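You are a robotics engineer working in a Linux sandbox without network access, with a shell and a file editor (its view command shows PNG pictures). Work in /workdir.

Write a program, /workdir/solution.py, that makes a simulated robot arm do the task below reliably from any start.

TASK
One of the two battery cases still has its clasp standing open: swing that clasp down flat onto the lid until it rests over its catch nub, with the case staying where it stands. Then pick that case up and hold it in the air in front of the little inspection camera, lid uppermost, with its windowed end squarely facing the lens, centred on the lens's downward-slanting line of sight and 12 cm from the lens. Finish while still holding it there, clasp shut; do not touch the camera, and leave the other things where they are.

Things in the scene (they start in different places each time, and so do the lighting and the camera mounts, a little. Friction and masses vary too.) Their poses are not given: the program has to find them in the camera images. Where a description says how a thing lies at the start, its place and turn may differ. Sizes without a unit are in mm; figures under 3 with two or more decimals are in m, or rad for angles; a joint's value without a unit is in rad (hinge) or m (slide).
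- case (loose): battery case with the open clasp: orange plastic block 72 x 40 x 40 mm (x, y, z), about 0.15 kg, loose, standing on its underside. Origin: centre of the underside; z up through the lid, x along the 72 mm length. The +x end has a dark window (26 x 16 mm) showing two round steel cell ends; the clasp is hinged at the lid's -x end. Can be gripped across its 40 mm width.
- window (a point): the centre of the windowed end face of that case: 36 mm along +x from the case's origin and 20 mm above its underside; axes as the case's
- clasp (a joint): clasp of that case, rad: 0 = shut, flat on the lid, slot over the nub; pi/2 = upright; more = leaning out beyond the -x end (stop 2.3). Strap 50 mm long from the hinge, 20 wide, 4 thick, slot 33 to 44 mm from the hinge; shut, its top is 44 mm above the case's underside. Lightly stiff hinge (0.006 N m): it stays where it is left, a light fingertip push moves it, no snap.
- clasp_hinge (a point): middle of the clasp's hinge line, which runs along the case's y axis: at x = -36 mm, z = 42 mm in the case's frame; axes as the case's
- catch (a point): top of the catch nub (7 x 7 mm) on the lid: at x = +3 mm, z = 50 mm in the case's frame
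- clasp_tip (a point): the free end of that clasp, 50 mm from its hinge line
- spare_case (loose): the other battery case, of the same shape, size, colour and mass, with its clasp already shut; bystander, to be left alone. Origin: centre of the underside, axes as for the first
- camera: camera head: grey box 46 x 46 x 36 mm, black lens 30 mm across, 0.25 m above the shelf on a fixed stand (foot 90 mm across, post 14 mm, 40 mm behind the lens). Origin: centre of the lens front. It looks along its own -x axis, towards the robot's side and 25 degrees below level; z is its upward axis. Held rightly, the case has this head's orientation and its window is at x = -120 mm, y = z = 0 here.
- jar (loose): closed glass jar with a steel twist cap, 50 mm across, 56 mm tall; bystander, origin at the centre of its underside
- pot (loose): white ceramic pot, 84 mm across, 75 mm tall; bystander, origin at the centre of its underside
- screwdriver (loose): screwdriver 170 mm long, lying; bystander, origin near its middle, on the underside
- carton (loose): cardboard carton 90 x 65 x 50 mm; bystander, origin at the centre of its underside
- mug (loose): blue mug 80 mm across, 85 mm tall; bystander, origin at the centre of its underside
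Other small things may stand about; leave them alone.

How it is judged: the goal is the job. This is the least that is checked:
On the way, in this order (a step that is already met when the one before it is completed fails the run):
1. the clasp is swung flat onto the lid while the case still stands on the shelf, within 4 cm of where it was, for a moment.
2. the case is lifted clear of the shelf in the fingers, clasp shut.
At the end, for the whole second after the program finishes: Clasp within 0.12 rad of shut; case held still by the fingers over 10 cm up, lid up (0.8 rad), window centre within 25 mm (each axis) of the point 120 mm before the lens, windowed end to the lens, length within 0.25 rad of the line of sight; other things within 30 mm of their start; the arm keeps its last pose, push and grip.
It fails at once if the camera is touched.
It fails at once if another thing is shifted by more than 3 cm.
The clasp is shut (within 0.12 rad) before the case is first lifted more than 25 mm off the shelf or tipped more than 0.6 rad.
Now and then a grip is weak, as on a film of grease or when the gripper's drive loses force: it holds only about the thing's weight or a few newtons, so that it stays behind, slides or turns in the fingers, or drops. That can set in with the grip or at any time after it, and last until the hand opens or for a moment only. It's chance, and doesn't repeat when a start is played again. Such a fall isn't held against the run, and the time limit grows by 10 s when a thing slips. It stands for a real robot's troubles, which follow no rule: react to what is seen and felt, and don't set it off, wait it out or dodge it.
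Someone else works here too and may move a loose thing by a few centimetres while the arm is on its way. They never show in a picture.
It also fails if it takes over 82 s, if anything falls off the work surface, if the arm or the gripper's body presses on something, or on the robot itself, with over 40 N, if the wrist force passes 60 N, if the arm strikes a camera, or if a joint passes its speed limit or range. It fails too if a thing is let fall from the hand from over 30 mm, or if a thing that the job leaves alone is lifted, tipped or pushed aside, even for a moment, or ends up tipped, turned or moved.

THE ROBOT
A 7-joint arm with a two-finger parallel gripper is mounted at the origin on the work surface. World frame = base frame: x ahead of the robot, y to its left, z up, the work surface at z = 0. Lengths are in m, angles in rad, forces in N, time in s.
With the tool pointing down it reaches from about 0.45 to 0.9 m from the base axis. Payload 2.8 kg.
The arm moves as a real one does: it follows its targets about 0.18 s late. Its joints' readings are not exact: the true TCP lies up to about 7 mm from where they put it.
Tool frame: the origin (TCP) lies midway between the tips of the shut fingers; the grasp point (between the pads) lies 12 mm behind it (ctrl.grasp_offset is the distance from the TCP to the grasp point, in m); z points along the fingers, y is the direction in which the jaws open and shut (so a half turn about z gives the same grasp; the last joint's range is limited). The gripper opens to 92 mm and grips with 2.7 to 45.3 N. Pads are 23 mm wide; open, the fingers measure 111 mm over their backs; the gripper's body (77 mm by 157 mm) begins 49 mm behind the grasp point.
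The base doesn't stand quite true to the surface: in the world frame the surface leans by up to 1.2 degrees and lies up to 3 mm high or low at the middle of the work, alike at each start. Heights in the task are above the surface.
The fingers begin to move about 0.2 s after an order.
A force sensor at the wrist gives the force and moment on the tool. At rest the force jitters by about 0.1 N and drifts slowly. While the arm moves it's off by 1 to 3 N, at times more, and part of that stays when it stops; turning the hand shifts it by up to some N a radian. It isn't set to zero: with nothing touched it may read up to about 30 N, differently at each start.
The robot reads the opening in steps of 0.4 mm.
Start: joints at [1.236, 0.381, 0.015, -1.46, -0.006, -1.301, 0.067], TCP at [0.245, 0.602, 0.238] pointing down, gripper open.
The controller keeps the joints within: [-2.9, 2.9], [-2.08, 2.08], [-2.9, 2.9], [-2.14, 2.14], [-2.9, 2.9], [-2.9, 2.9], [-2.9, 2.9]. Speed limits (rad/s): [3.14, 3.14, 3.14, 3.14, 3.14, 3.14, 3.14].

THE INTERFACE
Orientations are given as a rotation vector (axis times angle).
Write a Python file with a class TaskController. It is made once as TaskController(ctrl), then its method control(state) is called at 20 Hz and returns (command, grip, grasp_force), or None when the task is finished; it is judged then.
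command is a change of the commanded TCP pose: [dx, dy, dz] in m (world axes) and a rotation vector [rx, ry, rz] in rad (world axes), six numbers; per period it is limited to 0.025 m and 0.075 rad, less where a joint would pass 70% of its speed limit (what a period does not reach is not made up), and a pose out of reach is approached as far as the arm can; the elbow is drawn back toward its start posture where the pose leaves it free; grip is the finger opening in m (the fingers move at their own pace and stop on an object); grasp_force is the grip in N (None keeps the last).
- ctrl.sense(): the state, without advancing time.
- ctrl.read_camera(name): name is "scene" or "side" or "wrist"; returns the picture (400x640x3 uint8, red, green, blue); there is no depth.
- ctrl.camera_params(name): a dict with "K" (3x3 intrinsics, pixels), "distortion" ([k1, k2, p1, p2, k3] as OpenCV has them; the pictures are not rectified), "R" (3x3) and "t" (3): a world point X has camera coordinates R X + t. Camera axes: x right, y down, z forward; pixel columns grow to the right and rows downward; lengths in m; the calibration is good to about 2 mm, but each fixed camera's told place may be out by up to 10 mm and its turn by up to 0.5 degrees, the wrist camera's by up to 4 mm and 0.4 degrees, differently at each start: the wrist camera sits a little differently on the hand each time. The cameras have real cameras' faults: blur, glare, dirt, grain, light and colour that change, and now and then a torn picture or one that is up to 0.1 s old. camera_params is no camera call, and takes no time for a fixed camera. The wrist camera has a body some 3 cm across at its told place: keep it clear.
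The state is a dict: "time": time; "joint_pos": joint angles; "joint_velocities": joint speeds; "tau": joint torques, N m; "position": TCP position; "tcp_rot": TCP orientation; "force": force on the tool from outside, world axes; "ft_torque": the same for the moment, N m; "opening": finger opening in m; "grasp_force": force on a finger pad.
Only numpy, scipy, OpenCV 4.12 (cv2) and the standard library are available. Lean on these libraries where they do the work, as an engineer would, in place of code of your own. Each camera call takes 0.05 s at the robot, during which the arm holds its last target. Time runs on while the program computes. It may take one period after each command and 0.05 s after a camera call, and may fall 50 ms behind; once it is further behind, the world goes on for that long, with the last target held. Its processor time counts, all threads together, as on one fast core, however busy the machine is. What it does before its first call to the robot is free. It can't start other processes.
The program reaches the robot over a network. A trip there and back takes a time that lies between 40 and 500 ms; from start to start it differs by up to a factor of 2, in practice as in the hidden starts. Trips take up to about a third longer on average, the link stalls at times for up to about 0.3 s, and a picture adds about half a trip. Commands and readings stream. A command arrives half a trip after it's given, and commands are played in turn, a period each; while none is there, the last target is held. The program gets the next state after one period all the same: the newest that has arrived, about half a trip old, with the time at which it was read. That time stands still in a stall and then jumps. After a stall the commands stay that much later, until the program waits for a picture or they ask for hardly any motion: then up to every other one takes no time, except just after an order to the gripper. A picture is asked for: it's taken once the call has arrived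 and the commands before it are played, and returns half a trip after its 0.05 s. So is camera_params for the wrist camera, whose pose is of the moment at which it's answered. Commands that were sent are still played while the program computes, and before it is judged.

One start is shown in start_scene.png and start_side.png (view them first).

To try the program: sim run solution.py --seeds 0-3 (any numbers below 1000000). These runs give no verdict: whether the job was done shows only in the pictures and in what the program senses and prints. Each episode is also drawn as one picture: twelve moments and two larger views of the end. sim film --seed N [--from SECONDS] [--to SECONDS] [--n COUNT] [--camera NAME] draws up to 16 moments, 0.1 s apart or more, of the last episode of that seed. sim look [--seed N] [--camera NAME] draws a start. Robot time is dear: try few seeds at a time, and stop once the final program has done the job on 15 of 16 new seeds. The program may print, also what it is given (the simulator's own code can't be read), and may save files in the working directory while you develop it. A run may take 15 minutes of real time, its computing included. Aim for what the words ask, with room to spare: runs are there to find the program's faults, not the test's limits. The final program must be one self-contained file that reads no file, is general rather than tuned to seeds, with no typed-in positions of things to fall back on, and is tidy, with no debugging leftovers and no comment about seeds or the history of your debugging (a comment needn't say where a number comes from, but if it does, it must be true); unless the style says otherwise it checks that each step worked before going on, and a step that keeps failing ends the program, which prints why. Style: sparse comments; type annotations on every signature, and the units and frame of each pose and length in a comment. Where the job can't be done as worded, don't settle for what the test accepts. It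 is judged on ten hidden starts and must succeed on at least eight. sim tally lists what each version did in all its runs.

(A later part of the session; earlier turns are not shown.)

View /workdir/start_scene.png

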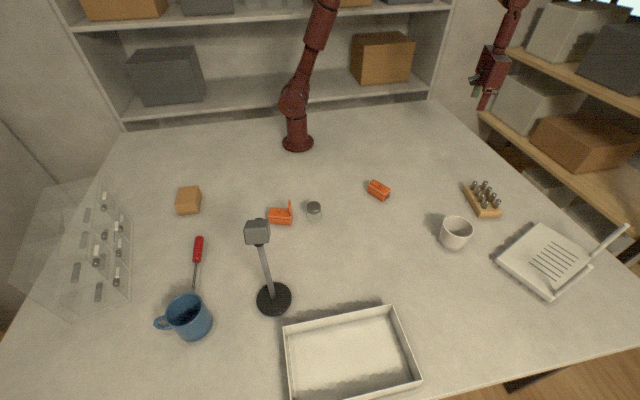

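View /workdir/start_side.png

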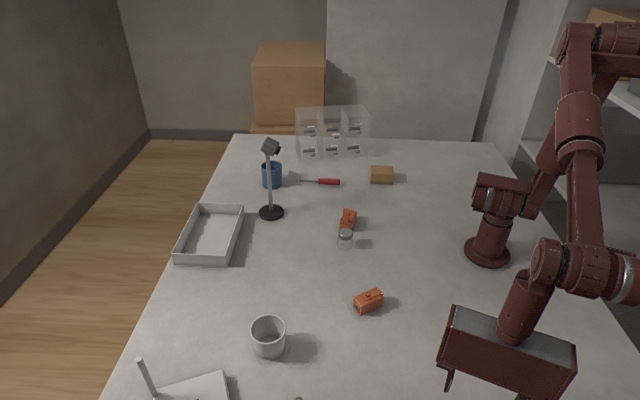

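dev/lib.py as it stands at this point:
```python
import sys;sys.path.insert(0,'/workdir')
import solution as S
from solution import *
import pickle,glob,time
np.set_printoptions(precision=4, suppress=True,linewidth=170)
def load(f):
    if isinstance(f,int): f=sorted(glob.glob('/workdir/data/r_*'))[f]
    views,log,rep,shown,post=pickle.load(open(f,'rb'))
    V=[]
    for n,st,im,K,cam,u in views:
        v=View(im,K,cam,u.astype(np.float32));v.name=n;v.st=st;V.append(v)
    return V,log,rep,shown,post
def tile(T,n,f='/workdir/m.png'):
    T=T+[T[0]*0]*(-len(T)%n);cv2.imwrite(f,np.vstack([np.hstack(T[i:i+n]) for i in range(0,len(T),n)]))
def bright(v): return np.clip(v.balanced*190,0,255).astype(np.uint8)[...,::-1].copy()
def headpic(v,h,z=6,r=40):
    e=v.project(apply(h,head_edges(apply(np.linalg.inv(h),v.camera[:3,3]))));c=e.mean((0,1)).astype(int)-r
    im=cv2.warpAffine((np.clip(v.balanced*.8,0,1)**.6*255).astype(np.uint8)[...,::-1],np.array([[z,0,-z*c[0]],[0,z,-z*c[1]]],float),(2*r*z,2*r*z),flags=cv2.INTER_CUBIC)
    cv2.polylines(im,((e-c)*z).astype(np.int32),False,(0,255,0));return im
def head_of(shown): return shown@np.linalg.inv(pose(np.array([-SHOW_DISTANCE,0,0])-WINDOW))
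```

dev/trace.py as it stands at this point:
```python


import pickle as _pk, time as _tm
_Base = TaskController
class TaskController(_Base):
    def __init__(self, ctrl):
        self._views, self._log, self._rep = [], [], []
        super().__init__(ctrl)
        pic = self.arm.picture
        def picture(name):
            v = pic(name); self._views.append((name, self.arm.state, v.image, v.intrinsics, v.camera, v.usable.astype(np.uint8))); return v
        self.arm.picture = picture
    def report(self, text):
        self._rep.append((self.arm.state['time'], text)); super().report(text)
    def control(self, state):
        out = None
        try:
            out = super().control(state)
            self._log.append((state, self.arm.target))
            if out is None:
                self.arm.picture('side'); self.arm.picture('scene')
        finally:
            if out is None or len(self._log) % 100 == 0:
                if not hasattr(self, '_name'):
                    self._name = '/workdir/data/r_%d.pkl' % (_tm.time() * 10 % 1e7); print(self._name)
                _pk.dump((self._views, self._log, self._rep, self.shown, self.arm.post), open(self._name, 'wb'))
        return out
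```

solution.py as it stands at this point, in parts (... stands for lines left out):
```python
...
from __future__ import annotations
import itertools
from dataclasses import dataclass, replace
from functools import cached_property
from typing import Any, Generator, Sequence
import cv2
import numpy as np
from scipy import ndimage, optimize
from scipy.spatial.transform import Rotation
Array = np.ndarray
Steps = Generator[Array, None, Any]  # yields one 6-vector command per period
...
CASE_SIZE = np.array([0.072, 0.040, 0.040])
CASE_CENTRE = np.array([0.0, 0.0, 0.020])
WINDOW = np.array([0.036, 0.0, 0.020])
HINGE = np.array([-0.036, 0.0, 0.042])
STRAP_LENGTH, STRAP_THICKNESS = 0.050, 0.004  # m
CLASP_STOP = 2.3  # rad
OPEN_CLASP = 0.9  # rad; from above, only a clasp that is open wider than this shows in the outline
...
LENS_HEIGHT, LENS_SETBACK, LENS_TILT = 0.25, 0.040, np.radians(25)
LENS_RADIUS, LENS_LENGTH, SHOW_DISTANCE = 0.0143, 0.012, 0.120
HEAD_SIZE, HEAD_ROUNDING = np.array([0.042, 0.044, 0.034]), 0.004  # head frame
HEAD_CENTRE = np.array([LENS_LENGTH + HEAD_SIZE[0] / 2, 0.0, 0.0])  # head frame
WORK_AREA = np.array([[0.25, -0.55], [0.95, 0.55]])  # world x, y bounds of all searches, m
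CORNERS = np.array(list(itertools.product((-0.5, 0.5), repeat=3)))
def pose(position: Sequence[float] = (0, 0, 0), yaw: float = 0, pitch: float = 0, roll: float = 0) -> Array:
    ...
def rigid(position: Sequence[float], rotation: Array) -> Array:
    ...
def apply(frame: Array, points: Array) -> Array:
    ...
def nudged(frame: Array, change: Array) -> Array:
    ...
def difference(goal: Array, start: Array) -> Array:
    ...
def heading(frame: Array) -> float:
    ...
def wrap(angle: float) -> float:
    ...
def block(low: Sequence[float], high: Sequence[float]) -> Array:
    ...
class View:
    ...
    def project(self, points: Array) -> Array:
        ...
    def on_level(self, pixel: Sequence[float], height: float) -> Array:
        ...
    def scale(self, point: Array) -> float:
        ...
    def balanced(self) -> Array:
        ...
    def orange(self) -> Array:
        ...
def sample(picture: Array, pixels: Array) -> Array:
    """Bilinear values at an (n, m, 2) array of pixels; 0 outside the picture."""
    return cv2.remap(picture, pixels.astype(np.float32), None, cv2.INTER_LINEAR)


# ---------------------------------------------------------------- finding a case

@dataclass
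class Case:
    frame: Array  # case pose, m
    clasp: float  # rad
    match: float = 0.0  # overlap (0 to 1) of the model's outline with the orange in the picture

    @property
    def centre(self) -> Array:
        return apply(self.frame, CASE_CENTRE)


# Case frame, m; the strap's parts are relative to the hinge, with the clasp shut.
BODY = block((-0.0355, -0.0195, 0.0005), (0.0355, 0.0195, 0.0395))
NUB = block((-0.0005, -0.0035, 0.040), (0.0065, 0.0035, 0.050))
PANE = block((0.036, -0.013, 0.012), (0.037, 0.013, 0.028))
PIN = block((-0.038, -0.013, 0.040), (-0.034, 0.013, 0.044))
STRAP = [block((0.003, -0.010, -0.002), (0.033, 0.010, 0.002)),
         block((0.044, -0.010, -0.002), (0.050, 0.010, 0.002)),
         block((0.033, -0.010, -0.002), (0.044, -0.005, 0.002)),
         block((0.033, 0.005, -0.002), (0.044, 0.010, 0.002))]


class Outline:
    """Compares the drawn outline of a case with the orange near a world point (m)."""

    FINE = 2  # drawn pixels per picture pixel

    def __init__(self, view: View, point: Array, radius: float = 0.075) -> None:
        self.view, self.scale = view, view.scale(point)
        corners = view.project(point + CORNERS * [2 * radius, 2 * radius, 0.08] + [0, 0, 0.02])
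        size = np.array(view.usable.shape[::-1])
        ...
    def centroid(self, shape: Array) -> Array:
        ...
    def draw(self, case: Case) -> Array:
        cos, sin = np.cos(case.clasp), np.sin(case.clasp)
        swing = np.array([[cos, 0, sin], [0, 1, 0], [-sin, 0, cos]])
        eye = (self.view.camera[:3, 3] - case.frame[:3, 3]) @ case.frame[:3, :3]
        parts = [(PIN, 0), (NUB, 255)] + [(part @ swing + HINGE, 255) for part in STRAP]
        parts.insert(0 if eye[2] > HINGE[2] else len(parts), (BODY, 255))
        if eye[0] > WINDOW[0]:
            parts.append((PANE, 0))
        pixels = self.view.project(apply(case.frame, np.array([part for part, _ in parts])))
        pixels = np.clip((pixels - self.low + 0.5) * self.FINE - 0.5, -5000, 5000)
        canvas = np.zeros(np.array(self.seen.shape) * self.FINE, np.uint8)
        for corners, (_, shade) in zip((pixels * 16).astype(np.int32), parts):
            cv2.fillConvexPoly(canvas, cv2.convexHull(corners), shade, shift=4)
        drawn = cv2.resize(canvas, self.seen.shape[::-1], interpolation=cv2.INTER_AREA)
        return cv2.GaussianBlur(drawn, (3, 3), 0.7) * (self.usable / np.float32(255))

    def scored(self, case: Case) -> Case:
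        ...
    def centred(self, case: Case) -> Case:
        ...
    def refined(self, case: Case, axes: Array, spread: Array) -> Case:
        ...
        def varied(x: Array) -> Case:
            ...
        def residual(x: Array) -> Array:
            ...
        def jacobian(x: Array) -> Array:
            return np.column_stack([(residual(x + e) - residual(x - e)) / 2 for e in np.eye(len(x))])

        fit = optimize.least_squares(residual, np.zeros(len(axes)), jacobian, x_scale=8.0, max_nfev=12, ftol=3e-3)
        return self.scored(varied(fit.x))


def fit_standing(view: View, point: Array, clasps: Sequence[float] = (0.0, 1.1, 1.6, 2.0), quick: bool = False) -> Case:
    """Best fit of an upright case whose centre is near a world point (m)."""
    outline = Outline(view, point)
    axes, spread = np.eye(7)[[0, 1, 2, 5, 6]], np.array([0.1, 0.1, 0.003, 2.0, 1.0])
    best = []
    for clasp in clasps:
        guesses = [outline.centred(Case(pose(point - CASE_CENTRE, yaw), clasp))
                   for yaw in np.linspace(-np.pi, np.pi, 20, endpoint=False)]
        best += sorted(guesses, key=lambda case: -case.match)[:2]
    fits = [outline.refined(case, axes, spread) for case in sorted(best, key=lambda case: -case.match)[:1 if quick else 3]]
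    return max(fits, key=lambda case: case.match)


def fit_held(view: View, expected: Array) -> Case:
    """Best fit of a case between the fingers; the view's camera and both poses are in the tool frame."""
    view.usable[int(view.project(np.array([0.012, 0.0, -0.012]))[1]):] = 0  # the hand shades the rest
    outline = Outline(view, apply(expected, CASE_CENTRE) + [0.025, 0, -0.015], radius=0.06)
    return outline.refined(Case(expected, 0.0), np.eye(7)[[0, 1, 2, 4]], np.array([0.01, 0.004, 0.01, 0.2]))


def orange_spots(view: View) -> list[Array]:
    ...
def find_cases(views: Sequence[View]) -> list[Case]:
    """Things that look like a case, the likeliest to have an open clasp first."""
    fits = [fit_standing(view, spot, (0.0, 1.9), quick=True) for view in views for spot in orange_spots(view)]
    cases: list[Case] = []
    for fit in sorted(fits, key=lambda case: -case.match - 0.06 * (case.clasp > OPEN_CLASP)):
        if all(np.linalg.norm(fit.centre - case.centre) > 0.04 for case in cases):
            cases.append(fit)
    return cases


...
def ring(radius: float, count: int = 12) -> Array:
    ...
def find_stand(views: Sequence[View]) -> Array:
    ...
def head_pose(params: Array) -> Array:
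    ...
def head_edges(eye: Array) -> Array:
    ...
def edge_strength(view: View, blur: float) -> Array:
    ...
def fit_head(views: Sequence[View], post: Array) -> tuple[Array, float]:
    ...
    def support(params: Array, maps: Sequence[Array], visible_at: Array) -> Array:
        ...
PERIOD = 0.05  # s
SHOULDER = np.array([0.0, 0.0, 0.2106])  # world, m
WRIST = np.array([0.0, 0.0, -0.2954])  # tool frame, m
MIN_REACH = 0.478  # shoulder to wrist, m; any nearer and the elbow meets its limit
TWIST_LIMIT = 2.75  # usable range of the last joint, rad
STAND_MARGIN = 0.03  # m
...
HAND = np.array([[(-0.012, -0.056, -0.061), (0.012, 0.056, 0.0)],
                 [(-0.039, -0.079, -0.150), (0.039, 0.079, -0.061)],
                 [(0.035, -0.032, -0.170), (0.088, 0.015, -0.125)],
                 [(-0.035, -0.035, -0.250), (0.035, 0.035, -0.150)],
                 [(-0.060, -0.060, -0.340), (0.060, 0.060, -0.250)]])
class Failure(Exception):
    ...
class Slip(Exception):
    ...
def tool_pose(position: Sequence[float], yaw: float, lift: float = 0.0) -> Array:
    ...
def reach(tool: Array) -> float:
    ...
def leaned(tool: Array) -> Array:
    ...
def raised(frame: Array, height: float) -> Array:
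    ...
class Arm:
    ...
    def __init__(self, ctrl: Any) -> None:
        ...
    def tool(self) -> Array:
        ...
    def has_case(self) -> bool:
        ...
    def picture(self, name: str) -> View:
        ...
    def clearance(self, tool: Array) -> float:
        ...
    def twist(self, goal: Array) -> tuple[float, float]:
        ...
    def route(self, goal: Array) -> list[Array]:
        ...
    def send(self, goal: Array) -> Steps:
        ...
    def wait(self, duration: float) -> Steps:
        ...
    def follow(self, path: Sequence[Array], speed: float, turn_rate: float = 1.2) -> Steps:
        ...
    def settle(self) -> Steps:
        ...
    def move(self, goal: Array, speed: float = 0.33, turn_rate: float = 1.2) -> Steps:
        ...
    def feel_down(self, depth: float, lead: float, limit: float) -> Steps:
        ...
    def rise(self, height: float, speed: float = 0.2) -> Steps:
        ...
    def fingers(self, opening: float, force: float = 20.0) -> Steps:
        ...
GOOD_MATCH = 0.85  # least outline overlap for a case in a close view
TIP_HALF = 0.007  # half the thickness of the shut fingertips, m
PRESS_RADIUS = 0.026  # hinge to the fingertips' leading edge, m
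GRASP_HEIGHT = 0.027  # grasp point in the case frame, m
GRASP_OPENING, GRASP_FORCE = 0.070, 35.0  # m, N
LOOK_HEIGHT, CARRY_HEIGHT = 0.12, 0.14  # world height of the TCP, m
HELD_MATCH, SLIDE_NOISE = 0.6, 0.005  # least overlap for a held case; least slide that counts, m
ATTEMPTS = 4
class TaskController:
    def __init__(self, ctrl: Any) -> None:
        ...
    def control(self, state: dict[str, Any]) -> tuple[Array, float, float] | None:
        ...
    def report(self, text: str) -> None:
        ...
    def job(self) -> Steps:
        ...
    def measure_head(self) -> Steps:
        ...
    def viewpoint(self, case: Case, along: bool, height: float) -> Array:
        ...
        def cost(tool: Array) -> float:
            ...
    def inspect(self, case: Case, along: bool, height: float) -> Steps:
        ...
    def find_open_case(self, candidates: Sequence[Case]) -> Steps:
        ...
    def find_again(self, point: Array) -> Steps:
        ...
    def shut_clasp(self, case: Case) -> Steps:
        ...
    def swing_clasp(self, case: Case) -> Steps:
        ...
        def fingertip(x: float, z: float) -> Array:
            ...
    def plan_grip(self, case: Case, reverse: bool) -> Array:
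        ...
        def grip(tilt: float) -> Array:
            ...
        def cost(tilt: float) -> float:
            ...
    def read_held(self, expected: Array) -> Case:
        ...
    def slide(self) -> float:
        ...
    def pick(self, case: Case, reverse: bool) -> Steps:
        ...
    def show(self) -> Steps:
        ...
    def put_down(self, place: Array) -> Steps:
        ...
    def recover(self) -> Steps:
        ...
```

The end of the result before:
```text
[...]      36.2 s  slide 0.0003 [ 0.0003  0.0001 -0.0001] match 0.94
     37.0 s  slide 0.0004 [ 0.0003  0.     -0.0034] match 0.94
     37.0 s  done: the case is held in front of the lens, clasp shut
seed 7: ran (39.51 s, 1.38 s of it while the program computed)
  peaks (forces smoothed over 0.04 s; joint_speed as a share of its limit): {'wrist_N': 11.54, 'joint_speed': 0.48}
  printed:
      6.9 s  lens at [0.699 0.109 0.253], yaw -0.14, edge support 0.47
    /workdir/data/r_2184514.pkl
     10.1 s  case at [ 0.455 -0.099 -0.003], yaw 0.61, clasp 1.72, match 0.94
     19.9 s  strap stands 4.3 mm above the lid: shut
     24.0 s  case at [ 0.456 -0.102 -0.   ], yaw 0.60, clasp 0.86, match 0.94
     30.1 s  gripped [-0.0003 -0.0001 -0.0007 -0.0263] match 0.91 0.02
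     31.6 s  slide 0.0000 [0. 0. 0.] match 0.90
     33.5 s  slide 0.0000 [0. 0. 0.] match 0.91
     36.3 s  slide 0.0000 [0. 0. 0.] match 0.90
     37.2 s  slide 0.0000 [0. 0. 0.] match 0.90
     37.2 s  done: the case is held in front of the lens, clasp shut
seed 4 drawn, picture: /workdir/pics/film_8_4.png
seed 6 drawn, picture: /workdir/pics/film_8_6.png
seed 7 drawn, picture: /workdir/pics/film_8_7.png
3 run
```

```bash
cd /workdir; sed -i "s|'/workdir/data/r_%d.pkl' % (_tm.time() \* 10 % 1e7)|'/workdir/data/r_%d_%03d.pkl' % (_tm.time() * 10 % 1e7, self.arm.post[0] * 1e4 % 1000)|" dev/trace.py; python3 -c "
import cv2,numpy as np
im=[cv2.imread(f'pics/film_8_{s}.png')[675:] for s in (4,6,7)]
cv2.imwrite('m.png',np.vstack(im))"
python3 - <<'E'
import sys;sys.path.insert(0,'dev')
from lib import *
T=[]
for i in (-2,-1):
  V,log,rep,shown,post=load(i)
  for v in V[4:-2]:
    T.append(cv2.resize((np.clip(v.balanced[160:290,280:410]*.8,0,1)**.7*255).astype(np.uint8)[...,::-1],None,fx=2.5,fy=2.5,interpolation=cv2.INTER_CUBIC))
tile(T,6,'m2.png')
E
```

View /workdir/m.png

View /workdir/m2.png

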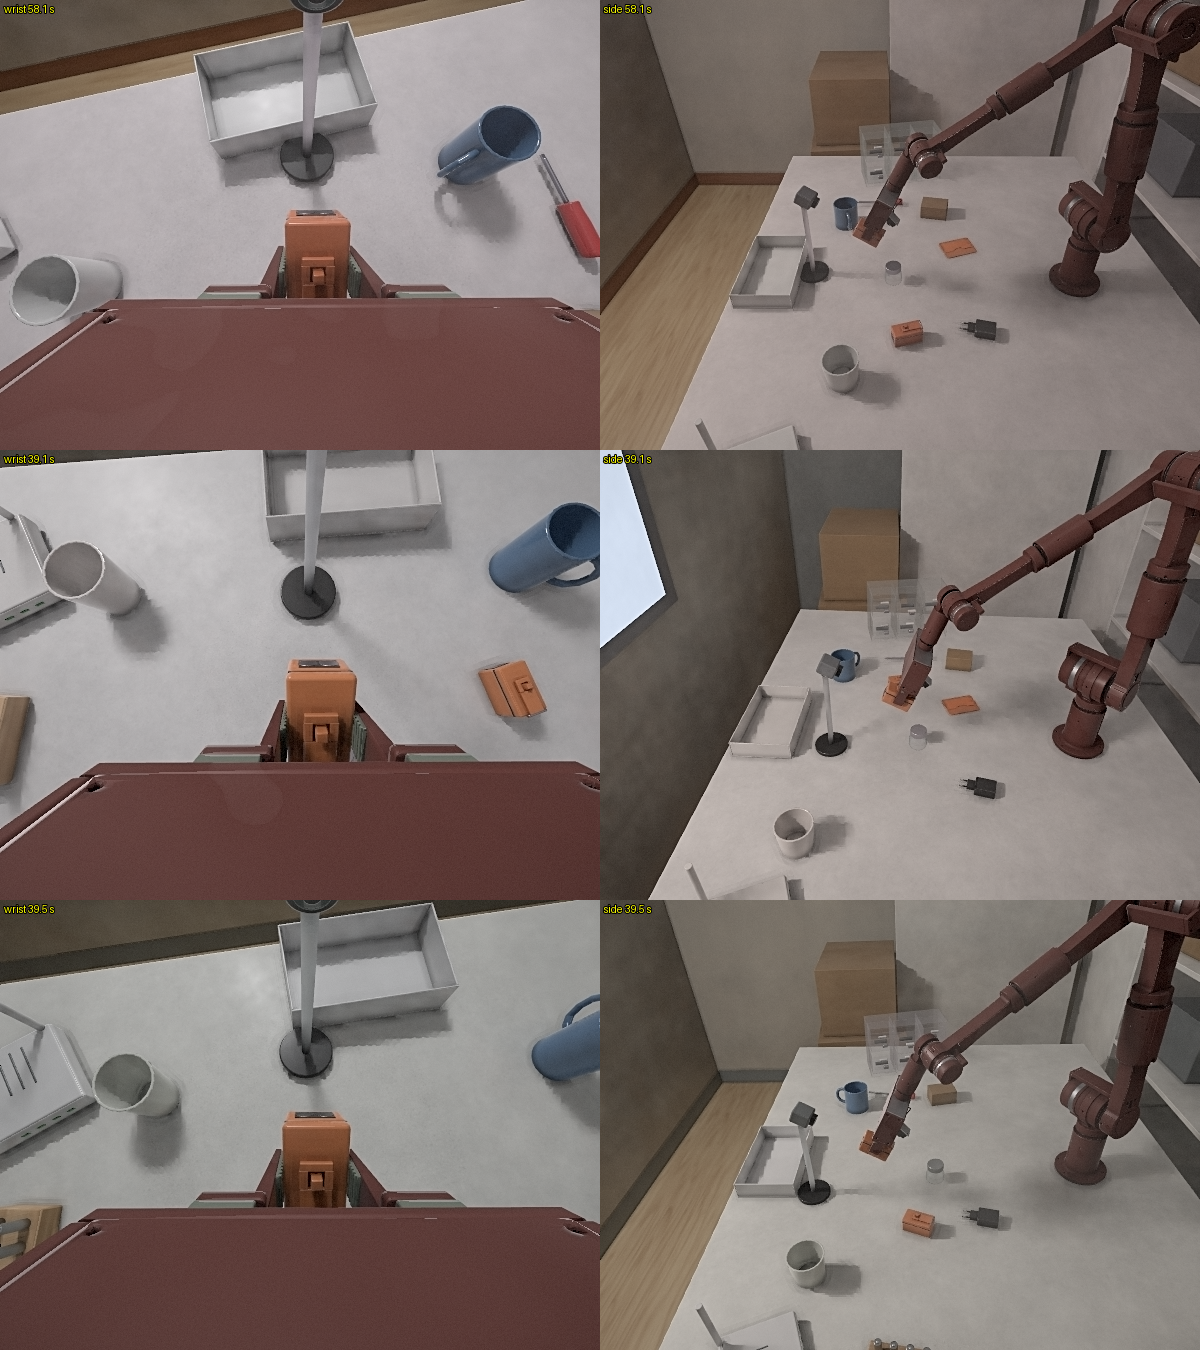

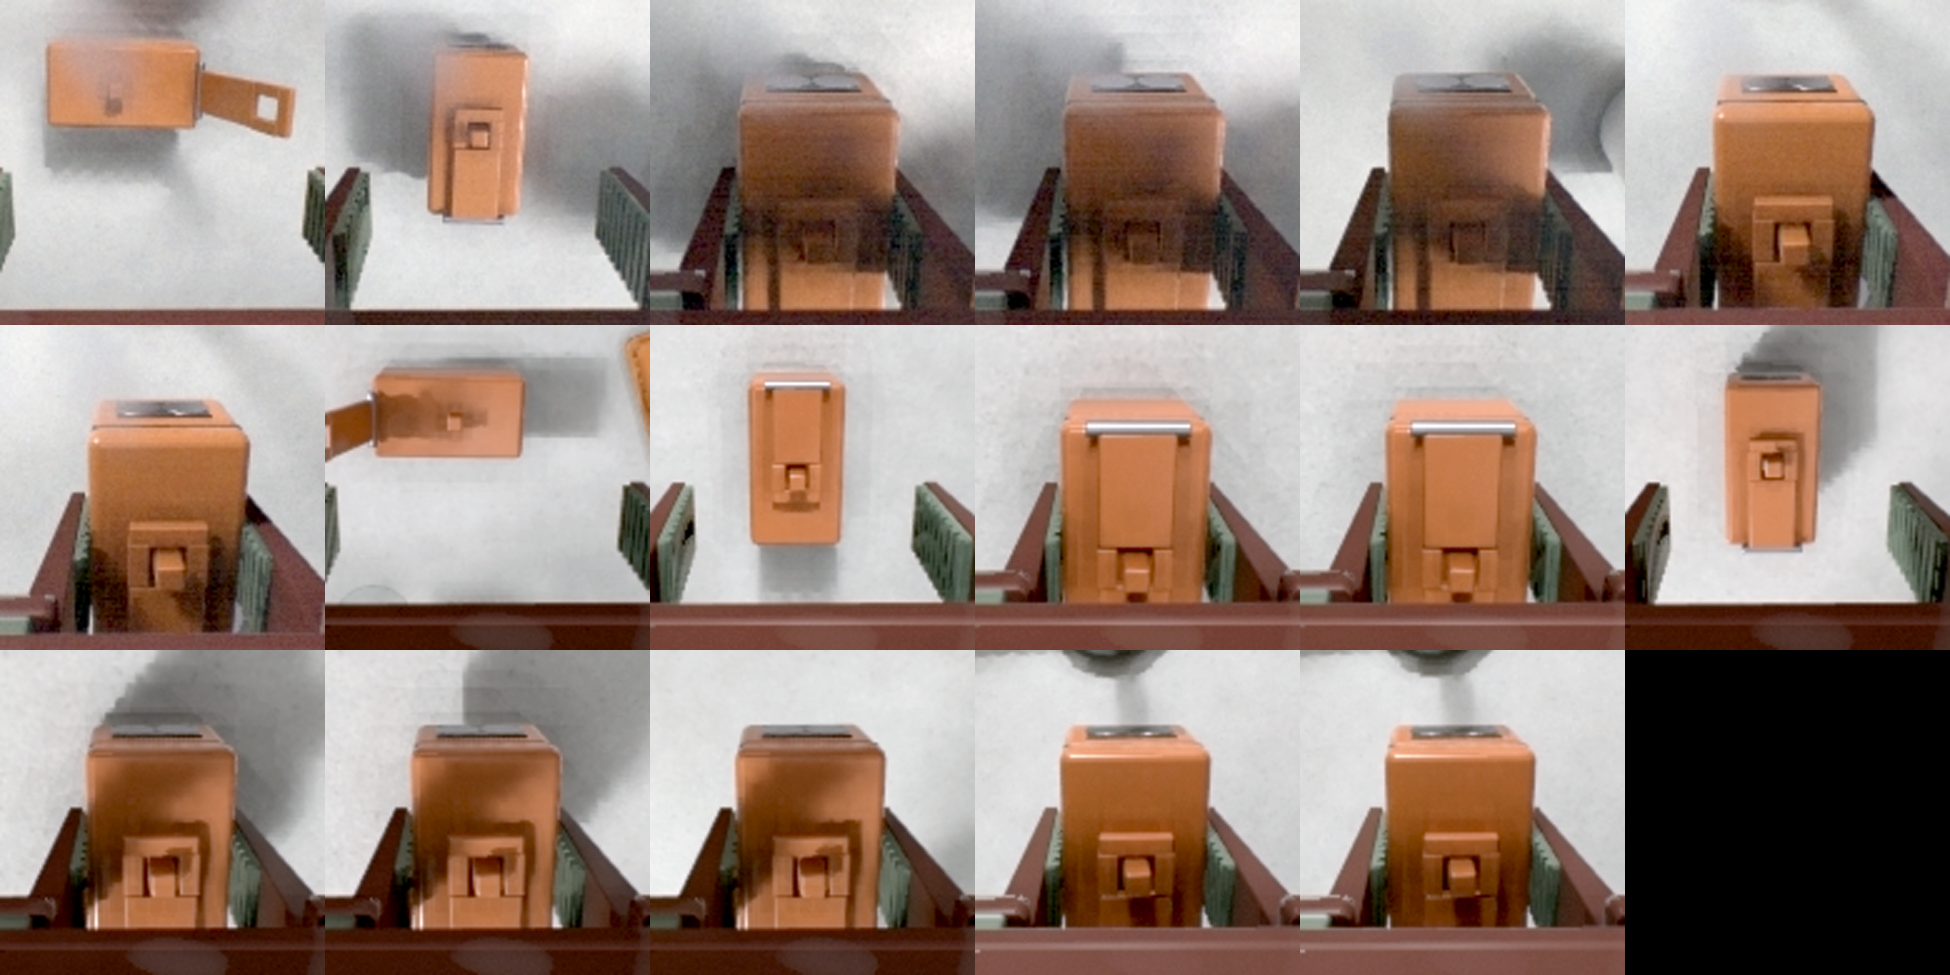

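```bash
cd /workdir; python3 - <<'E'
s=open('dev/p1.py').read()
a=s.index('def fit_standing');b=s.index('def fit_held')
s=s[:a]+'''def fit_standing(view: View, point: Array, clasps: Sequence[float] = (1.2, 1.7, 2.1), tries: int = 2) -> Case:
    """Best fit of an upright case with its centre near a world point (m), its clasp shut or near one of `clasps`."""
    outline = Outline(view, point)
    axes, spread = np.eye(7)[[0, 1, 2, 5, 6]], np.array([0.1, 0.1, 0.003, 2.0, 1.0])

    def guesses(angles: Sequence[float]) -> list[Case]:
        cases = [outline.centred(Case(pose(point - CASE_CENTRE, yaw), clasp))
                 for clasp in angles for yaw in np.linspace(-np.pi, np.pi, 20, endpoint=False)]
        return sorted(cases, key=lambda case: -case.match)

    shut = outline.refined(guesses([0.0])[0], axes[:4], spread[:4])
    swapped = outline.refined(Case(shut.frame @ pose(yaw=np.pi), 0.0), axes[:4], spread[:4])
    fits = [shut, swapped] + [outline.refined(case, axes, spread) for case in guesses(clasps)[:tries]]
    return max(fits, key=lambda case: case.match - 0.015 * (case.clasp > 0))


'''+s[b:]
s=s.replace("(0.0, 1.9), quick=True)","(1.9,), tries=1)")
s=s.replace("PANE = block((0.036, -0.013, 0.012), (0.037, 0.013, 0.028))","PANE = block((0.036, -0.013, 0.012), (0.0375, 0.013, 0.028))")
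s=s.replace("FINE = 2  # drawn pixels per picture pixel","FINE = 4  # drawn pixels per picture pixel")
s=s.replace('''        drawn = cv2.resize(canvas, self.seen.shape[::-1], interpolation=cv2.INTER_AREA)
''','''        drawn = cv2.resize(cv2.resize(canvas, None, fx=0.5, fy=0.5), None, fx=0.5, fy=0.5)
''')
s=s.replace("    FINE = 4  # drawn pixels per picture pixel\n\n","").replace("self.FINE","4")
open('dev/p1.py','w').write(s)
E
cat dev/p1.py dev/p2.py > solution.py
cat > dev/t4.py <<'E'
import sys;sys.path.insert(0,'dev')
from lib import *
rng=np.random.default_rng(0);T=[]
for i in range(-int(sys.argv[1]),0):
  V,log,rep,shown,post=load(i)
  for v in V[4:-2]:
    tool=rigid(v.st['position'],Rotation.from_rotvec(v.st['tcp_rot']).as_matrix())
    if abs(v.st['opening']-.04)>.005:
        p=min(orange_spots(v),key=lambda p:np.linalg.norm(p-tool[:3,3]));t=time.process_time();c=fit_standing(v,p);t=time.process_time()-t
        o=Outline(v,p);f=o.refined(Case(c.frame@pose(yaw=np.pi),0),np.eye(7)[[0,1,2,5]],np.array([.1,.1,.003,2]))
        print(c.frame[:3,3],'yaw %.2f clasp %.2f m %.3f flipped %.3f t %.2f'%(heading(c.frame),c.clasp,c.match,f.match,t));continue
    v.camera=np.linalg.inv(tool)@v.camera
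    e=np.linalg.inv(tool_pose((0,0,.027),0,0)@pose((0,0,.0115)));R=[]
    for d in ([0,0,0],[.006,0,0],[0,.008,0],[0,-.012,0],[0,0,.2],[0,0,-.2],[-.01,-.01,.3]):
        c=fit_held(v,nudged(e,np.array([d[0],0,d[1],0,d[2],0])));x=difference(c.frame,e);R.append('%5.1f %5.1f %5.2f %.2f'%(x[0]*1e3,x[2]*1e3,x[4],c.match))
    print(' | '.join(R))
    c=fit_held(v,e);o=Outline(v,apply(e, CASE_CENTRE) + [0.025, 0, -0.015],.06);T.append(cv2.resize((np.dstack([o.draw(c),o.seen,o.seen])*255).astype(np.uint8),(480,480),interpolation=0))
tile(T[:12],4)
E
OMP_NUM_THREADS=1 python3 dev/t4.py 3
```

View /workdir/m.png

```text
[ 0.4308  0.1795 -0.0016] yaw -2.21 clasp 2.13 m 0.935 flipped 0.766 t 1.01
[0.4352 0.1994 0.0009] yaw -2.19 clasp 0.00 m 0.948 flipped 0.900 t 0.64
 -2.2  -0.1 -0.05 0.94 |  -2.6   1.0 -0.05 0.94 |  -2.7   1.0 -0.05 0.94 |  -2.3  -1.6 -0.06 0.94 |  -2.4  -0.4 -0.06 0.94 |  -3.0   2.3 -0.06 0.94 |  -2.4  -1.7  0.62 0.40
 -2.2   0.5 -0.04 0.94 |  -2.7   0.8 -0.06 0.94 |  -2.9   3.2 -0.04 0.94 |  -2.6  -1.0 -0.07 0.94 |  -2.4   1.9 -0.04 0.94 |  -9.1  -3.6 -0.31 0.90 |  14.6 -11.9  1.01 0.58
 -3.3   3.4 -0.05 0.94 |  -3.5   5.5 -0.05 0.94 |  -3.4   5.6 -0.04 0.94 |  -3.4   3.5 -0.06 0.94 |  -3.1   4.7 -0.04 0.94 |  -3.7   5.7 -0.05 0.94 |  19.1  -2.1  1.18 0.59
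 -3.1   3.5 -0.05 0.94 |  -3.4   5.1 -0.05 0.94 |  -3.3   4.8 -0.04 0.94 |  -3.4   3.3 -0.06 0.94 |  -3.3   5.5 -0.04 0.94 |  -3.3   4.9 -0.05 0.94 |  11.2  -7.2  0.91 0.56
[ 0.5883  0.2992 -0.0035] yaw 2.38 clasp 2.17 m 0.926 flipped 0.718 t 0.95
[ 0.5916  0.3031 -0.0009] yaw 2.33 clasp 0.00 m 0.919 flipped 0.875 t 0.99
 -1.8  -6.3 -0.10 0.92 |  -1.3  -5.6 -0.08 0.91 |  -1.6  -3.9 -0.09 0.91 |  -3.7  -8.0 -0.18 0.92 |  -3.3  -6.3 -0.13 0.91 |  -3.4  -8.3 -0.17 0.92 |  17.1   0.5  1.11 0.57
 -1.7  -6.2 -0.09 0.91 |  -1.2  -5.3 -0.08 0.91 |  -2.0  -6.3 -0.11 0.91 |  -3.5 -10.8 -0.19 0.92 |  -2.8  -7.5 -0.10 0.90 |  -2.1  -6.1 -0.11 0.91 |  15.8   1.6  1.09 0.55
 -3.0  -6.6 -0.13 0.89 |  -1.6  -3.4 -0.07 0.88 |  -3.9  -7.3 -0.17 0.89 |  -2.5  -5.8 -0.09 0.88 |  -4.2  -6.7 -0.12 0.88 |  -3.4  -4.3 -0.13 0.88 |   3.2   1.5  0.78 0.47
 -0.3  -3.8 -0.06 0.94 |  -0.3  -3.7 -0.06 0.94 |  -0.3  -3.1 -0.06 0.94 |  -0.2  -5.1 -0.07 0.94 |  -0.7  -3.0 -0.02 0.91 |  -0.6  -3.9 -0.07 0.94 |  20.1  -6.7  1.19 0.57
 -0.5  -4.0 -0.07 0.94 |  -0.3  -4.3 -0.06 0.94 |  -0.1  -3.5 -0.05 0.94 |  -0.4  -4.6 -0.07 0.94 |  -1.1  -3.2 -0.03 0.90 |   0.1  -4.0 -0.05 0.94 |  17.4  -8.9  1.09 0.58
[ 0.4736 -0.1288 -0.005 ] yaw 3.11 clasp 2.02 m 0.926 flipped 0.747 t 0.70
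[ 0.4746 -0.1313 -0.0014] yaw 3.12 clasp 0.00 m 0.943 flipped 0.918 t 0.60
  0.9   4.5  0.15 0.82 |   0.3  -0.5 -0.17 0.83 |   0.2  -0.4 -0.17 0.83 |   1.4  -2.4  0.13 0.81 |   1.4   3.8  0.17 0.82 |  -1.6  -1.3 -0.24 0.83 |   8.0  -7.2  0.89 0.48
  0.9   2.6  0.15 0.83 |  -0.2  -0.9 -0.18 0.83 |  -0.5   0.1 -0.18 0.83 |   1.3  -4.3  0.11 0.81 |   0.4   0.3  0.11 0.82 |  -1.2  -0.9 -0.22 0.83 |  20.3  -5.9  1.18 0.56
[ 0.4738 -0.1302  0.0007] yaw -2.37 clasp 0.00 m 0.946 flipped 0.890 t 0.88
 -1.5  -1.3 -0.12 0.93 |  -1.5  -1.8 -0.13 0.93 |  -1.5  -1.2 -0.12 0.93 |  -1.5  -1.6 -0.12 0.93 |  -2.2  -2.1 -0.02 0.83 |  -1.9  -0.7 -0.13 0.93 |  16.4  -9.4  1.08 0.54
 -1.7  -1.2 -0.13 0.93 |  -1.6  -0.2 -0.12 0.93 |  -1.6  -0.5 -0.12 0.93 |  -2.0  -0.7 -0.12 0.93 |  -2.8  -0.0 -0.01 0.83 |  -7.4  -5.5 -0.34 0.93 |  16.3  -4.6  1.09 0.54
 -2.3   2.8 -0.12 0.93 |  -2.6   1.5 -0.14 0.93 |  -2.5   1.7 -0.14 0.93 |  -2.7   1.5 -0.14 0.93 |  -3.0   2.3  0.03 0.80 |  -7.3  -5.0 -0.33 0.93 |  11.1  -4.4  0.95 0.51
 -1.5   2.0 -0.11 0.93 |  -1.5   2.9 -0.10 0.93 |  -1.4   2.2 -0.10 0.93 |  -1.5   2.1 -0.10 0.93 |  -2.7   5.9 -0.02 0.86 |  -7.2  -4.7 -0.33 0.93 |   2.8 -10.6  0.67 0.43
 -1.8   2.0 -0.11 0.93 |  -1.3   2.2 -0.10 0.93 |  -1.6   2.9 -0.10 0.93 |  -1.6   3.2 -0.09 0.93 |  -2.7   2.8 -0.01 0.84 |  -5.5  -0.4 -0.26 0.92 |  16.6  -1.9  1.11 0.53
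```

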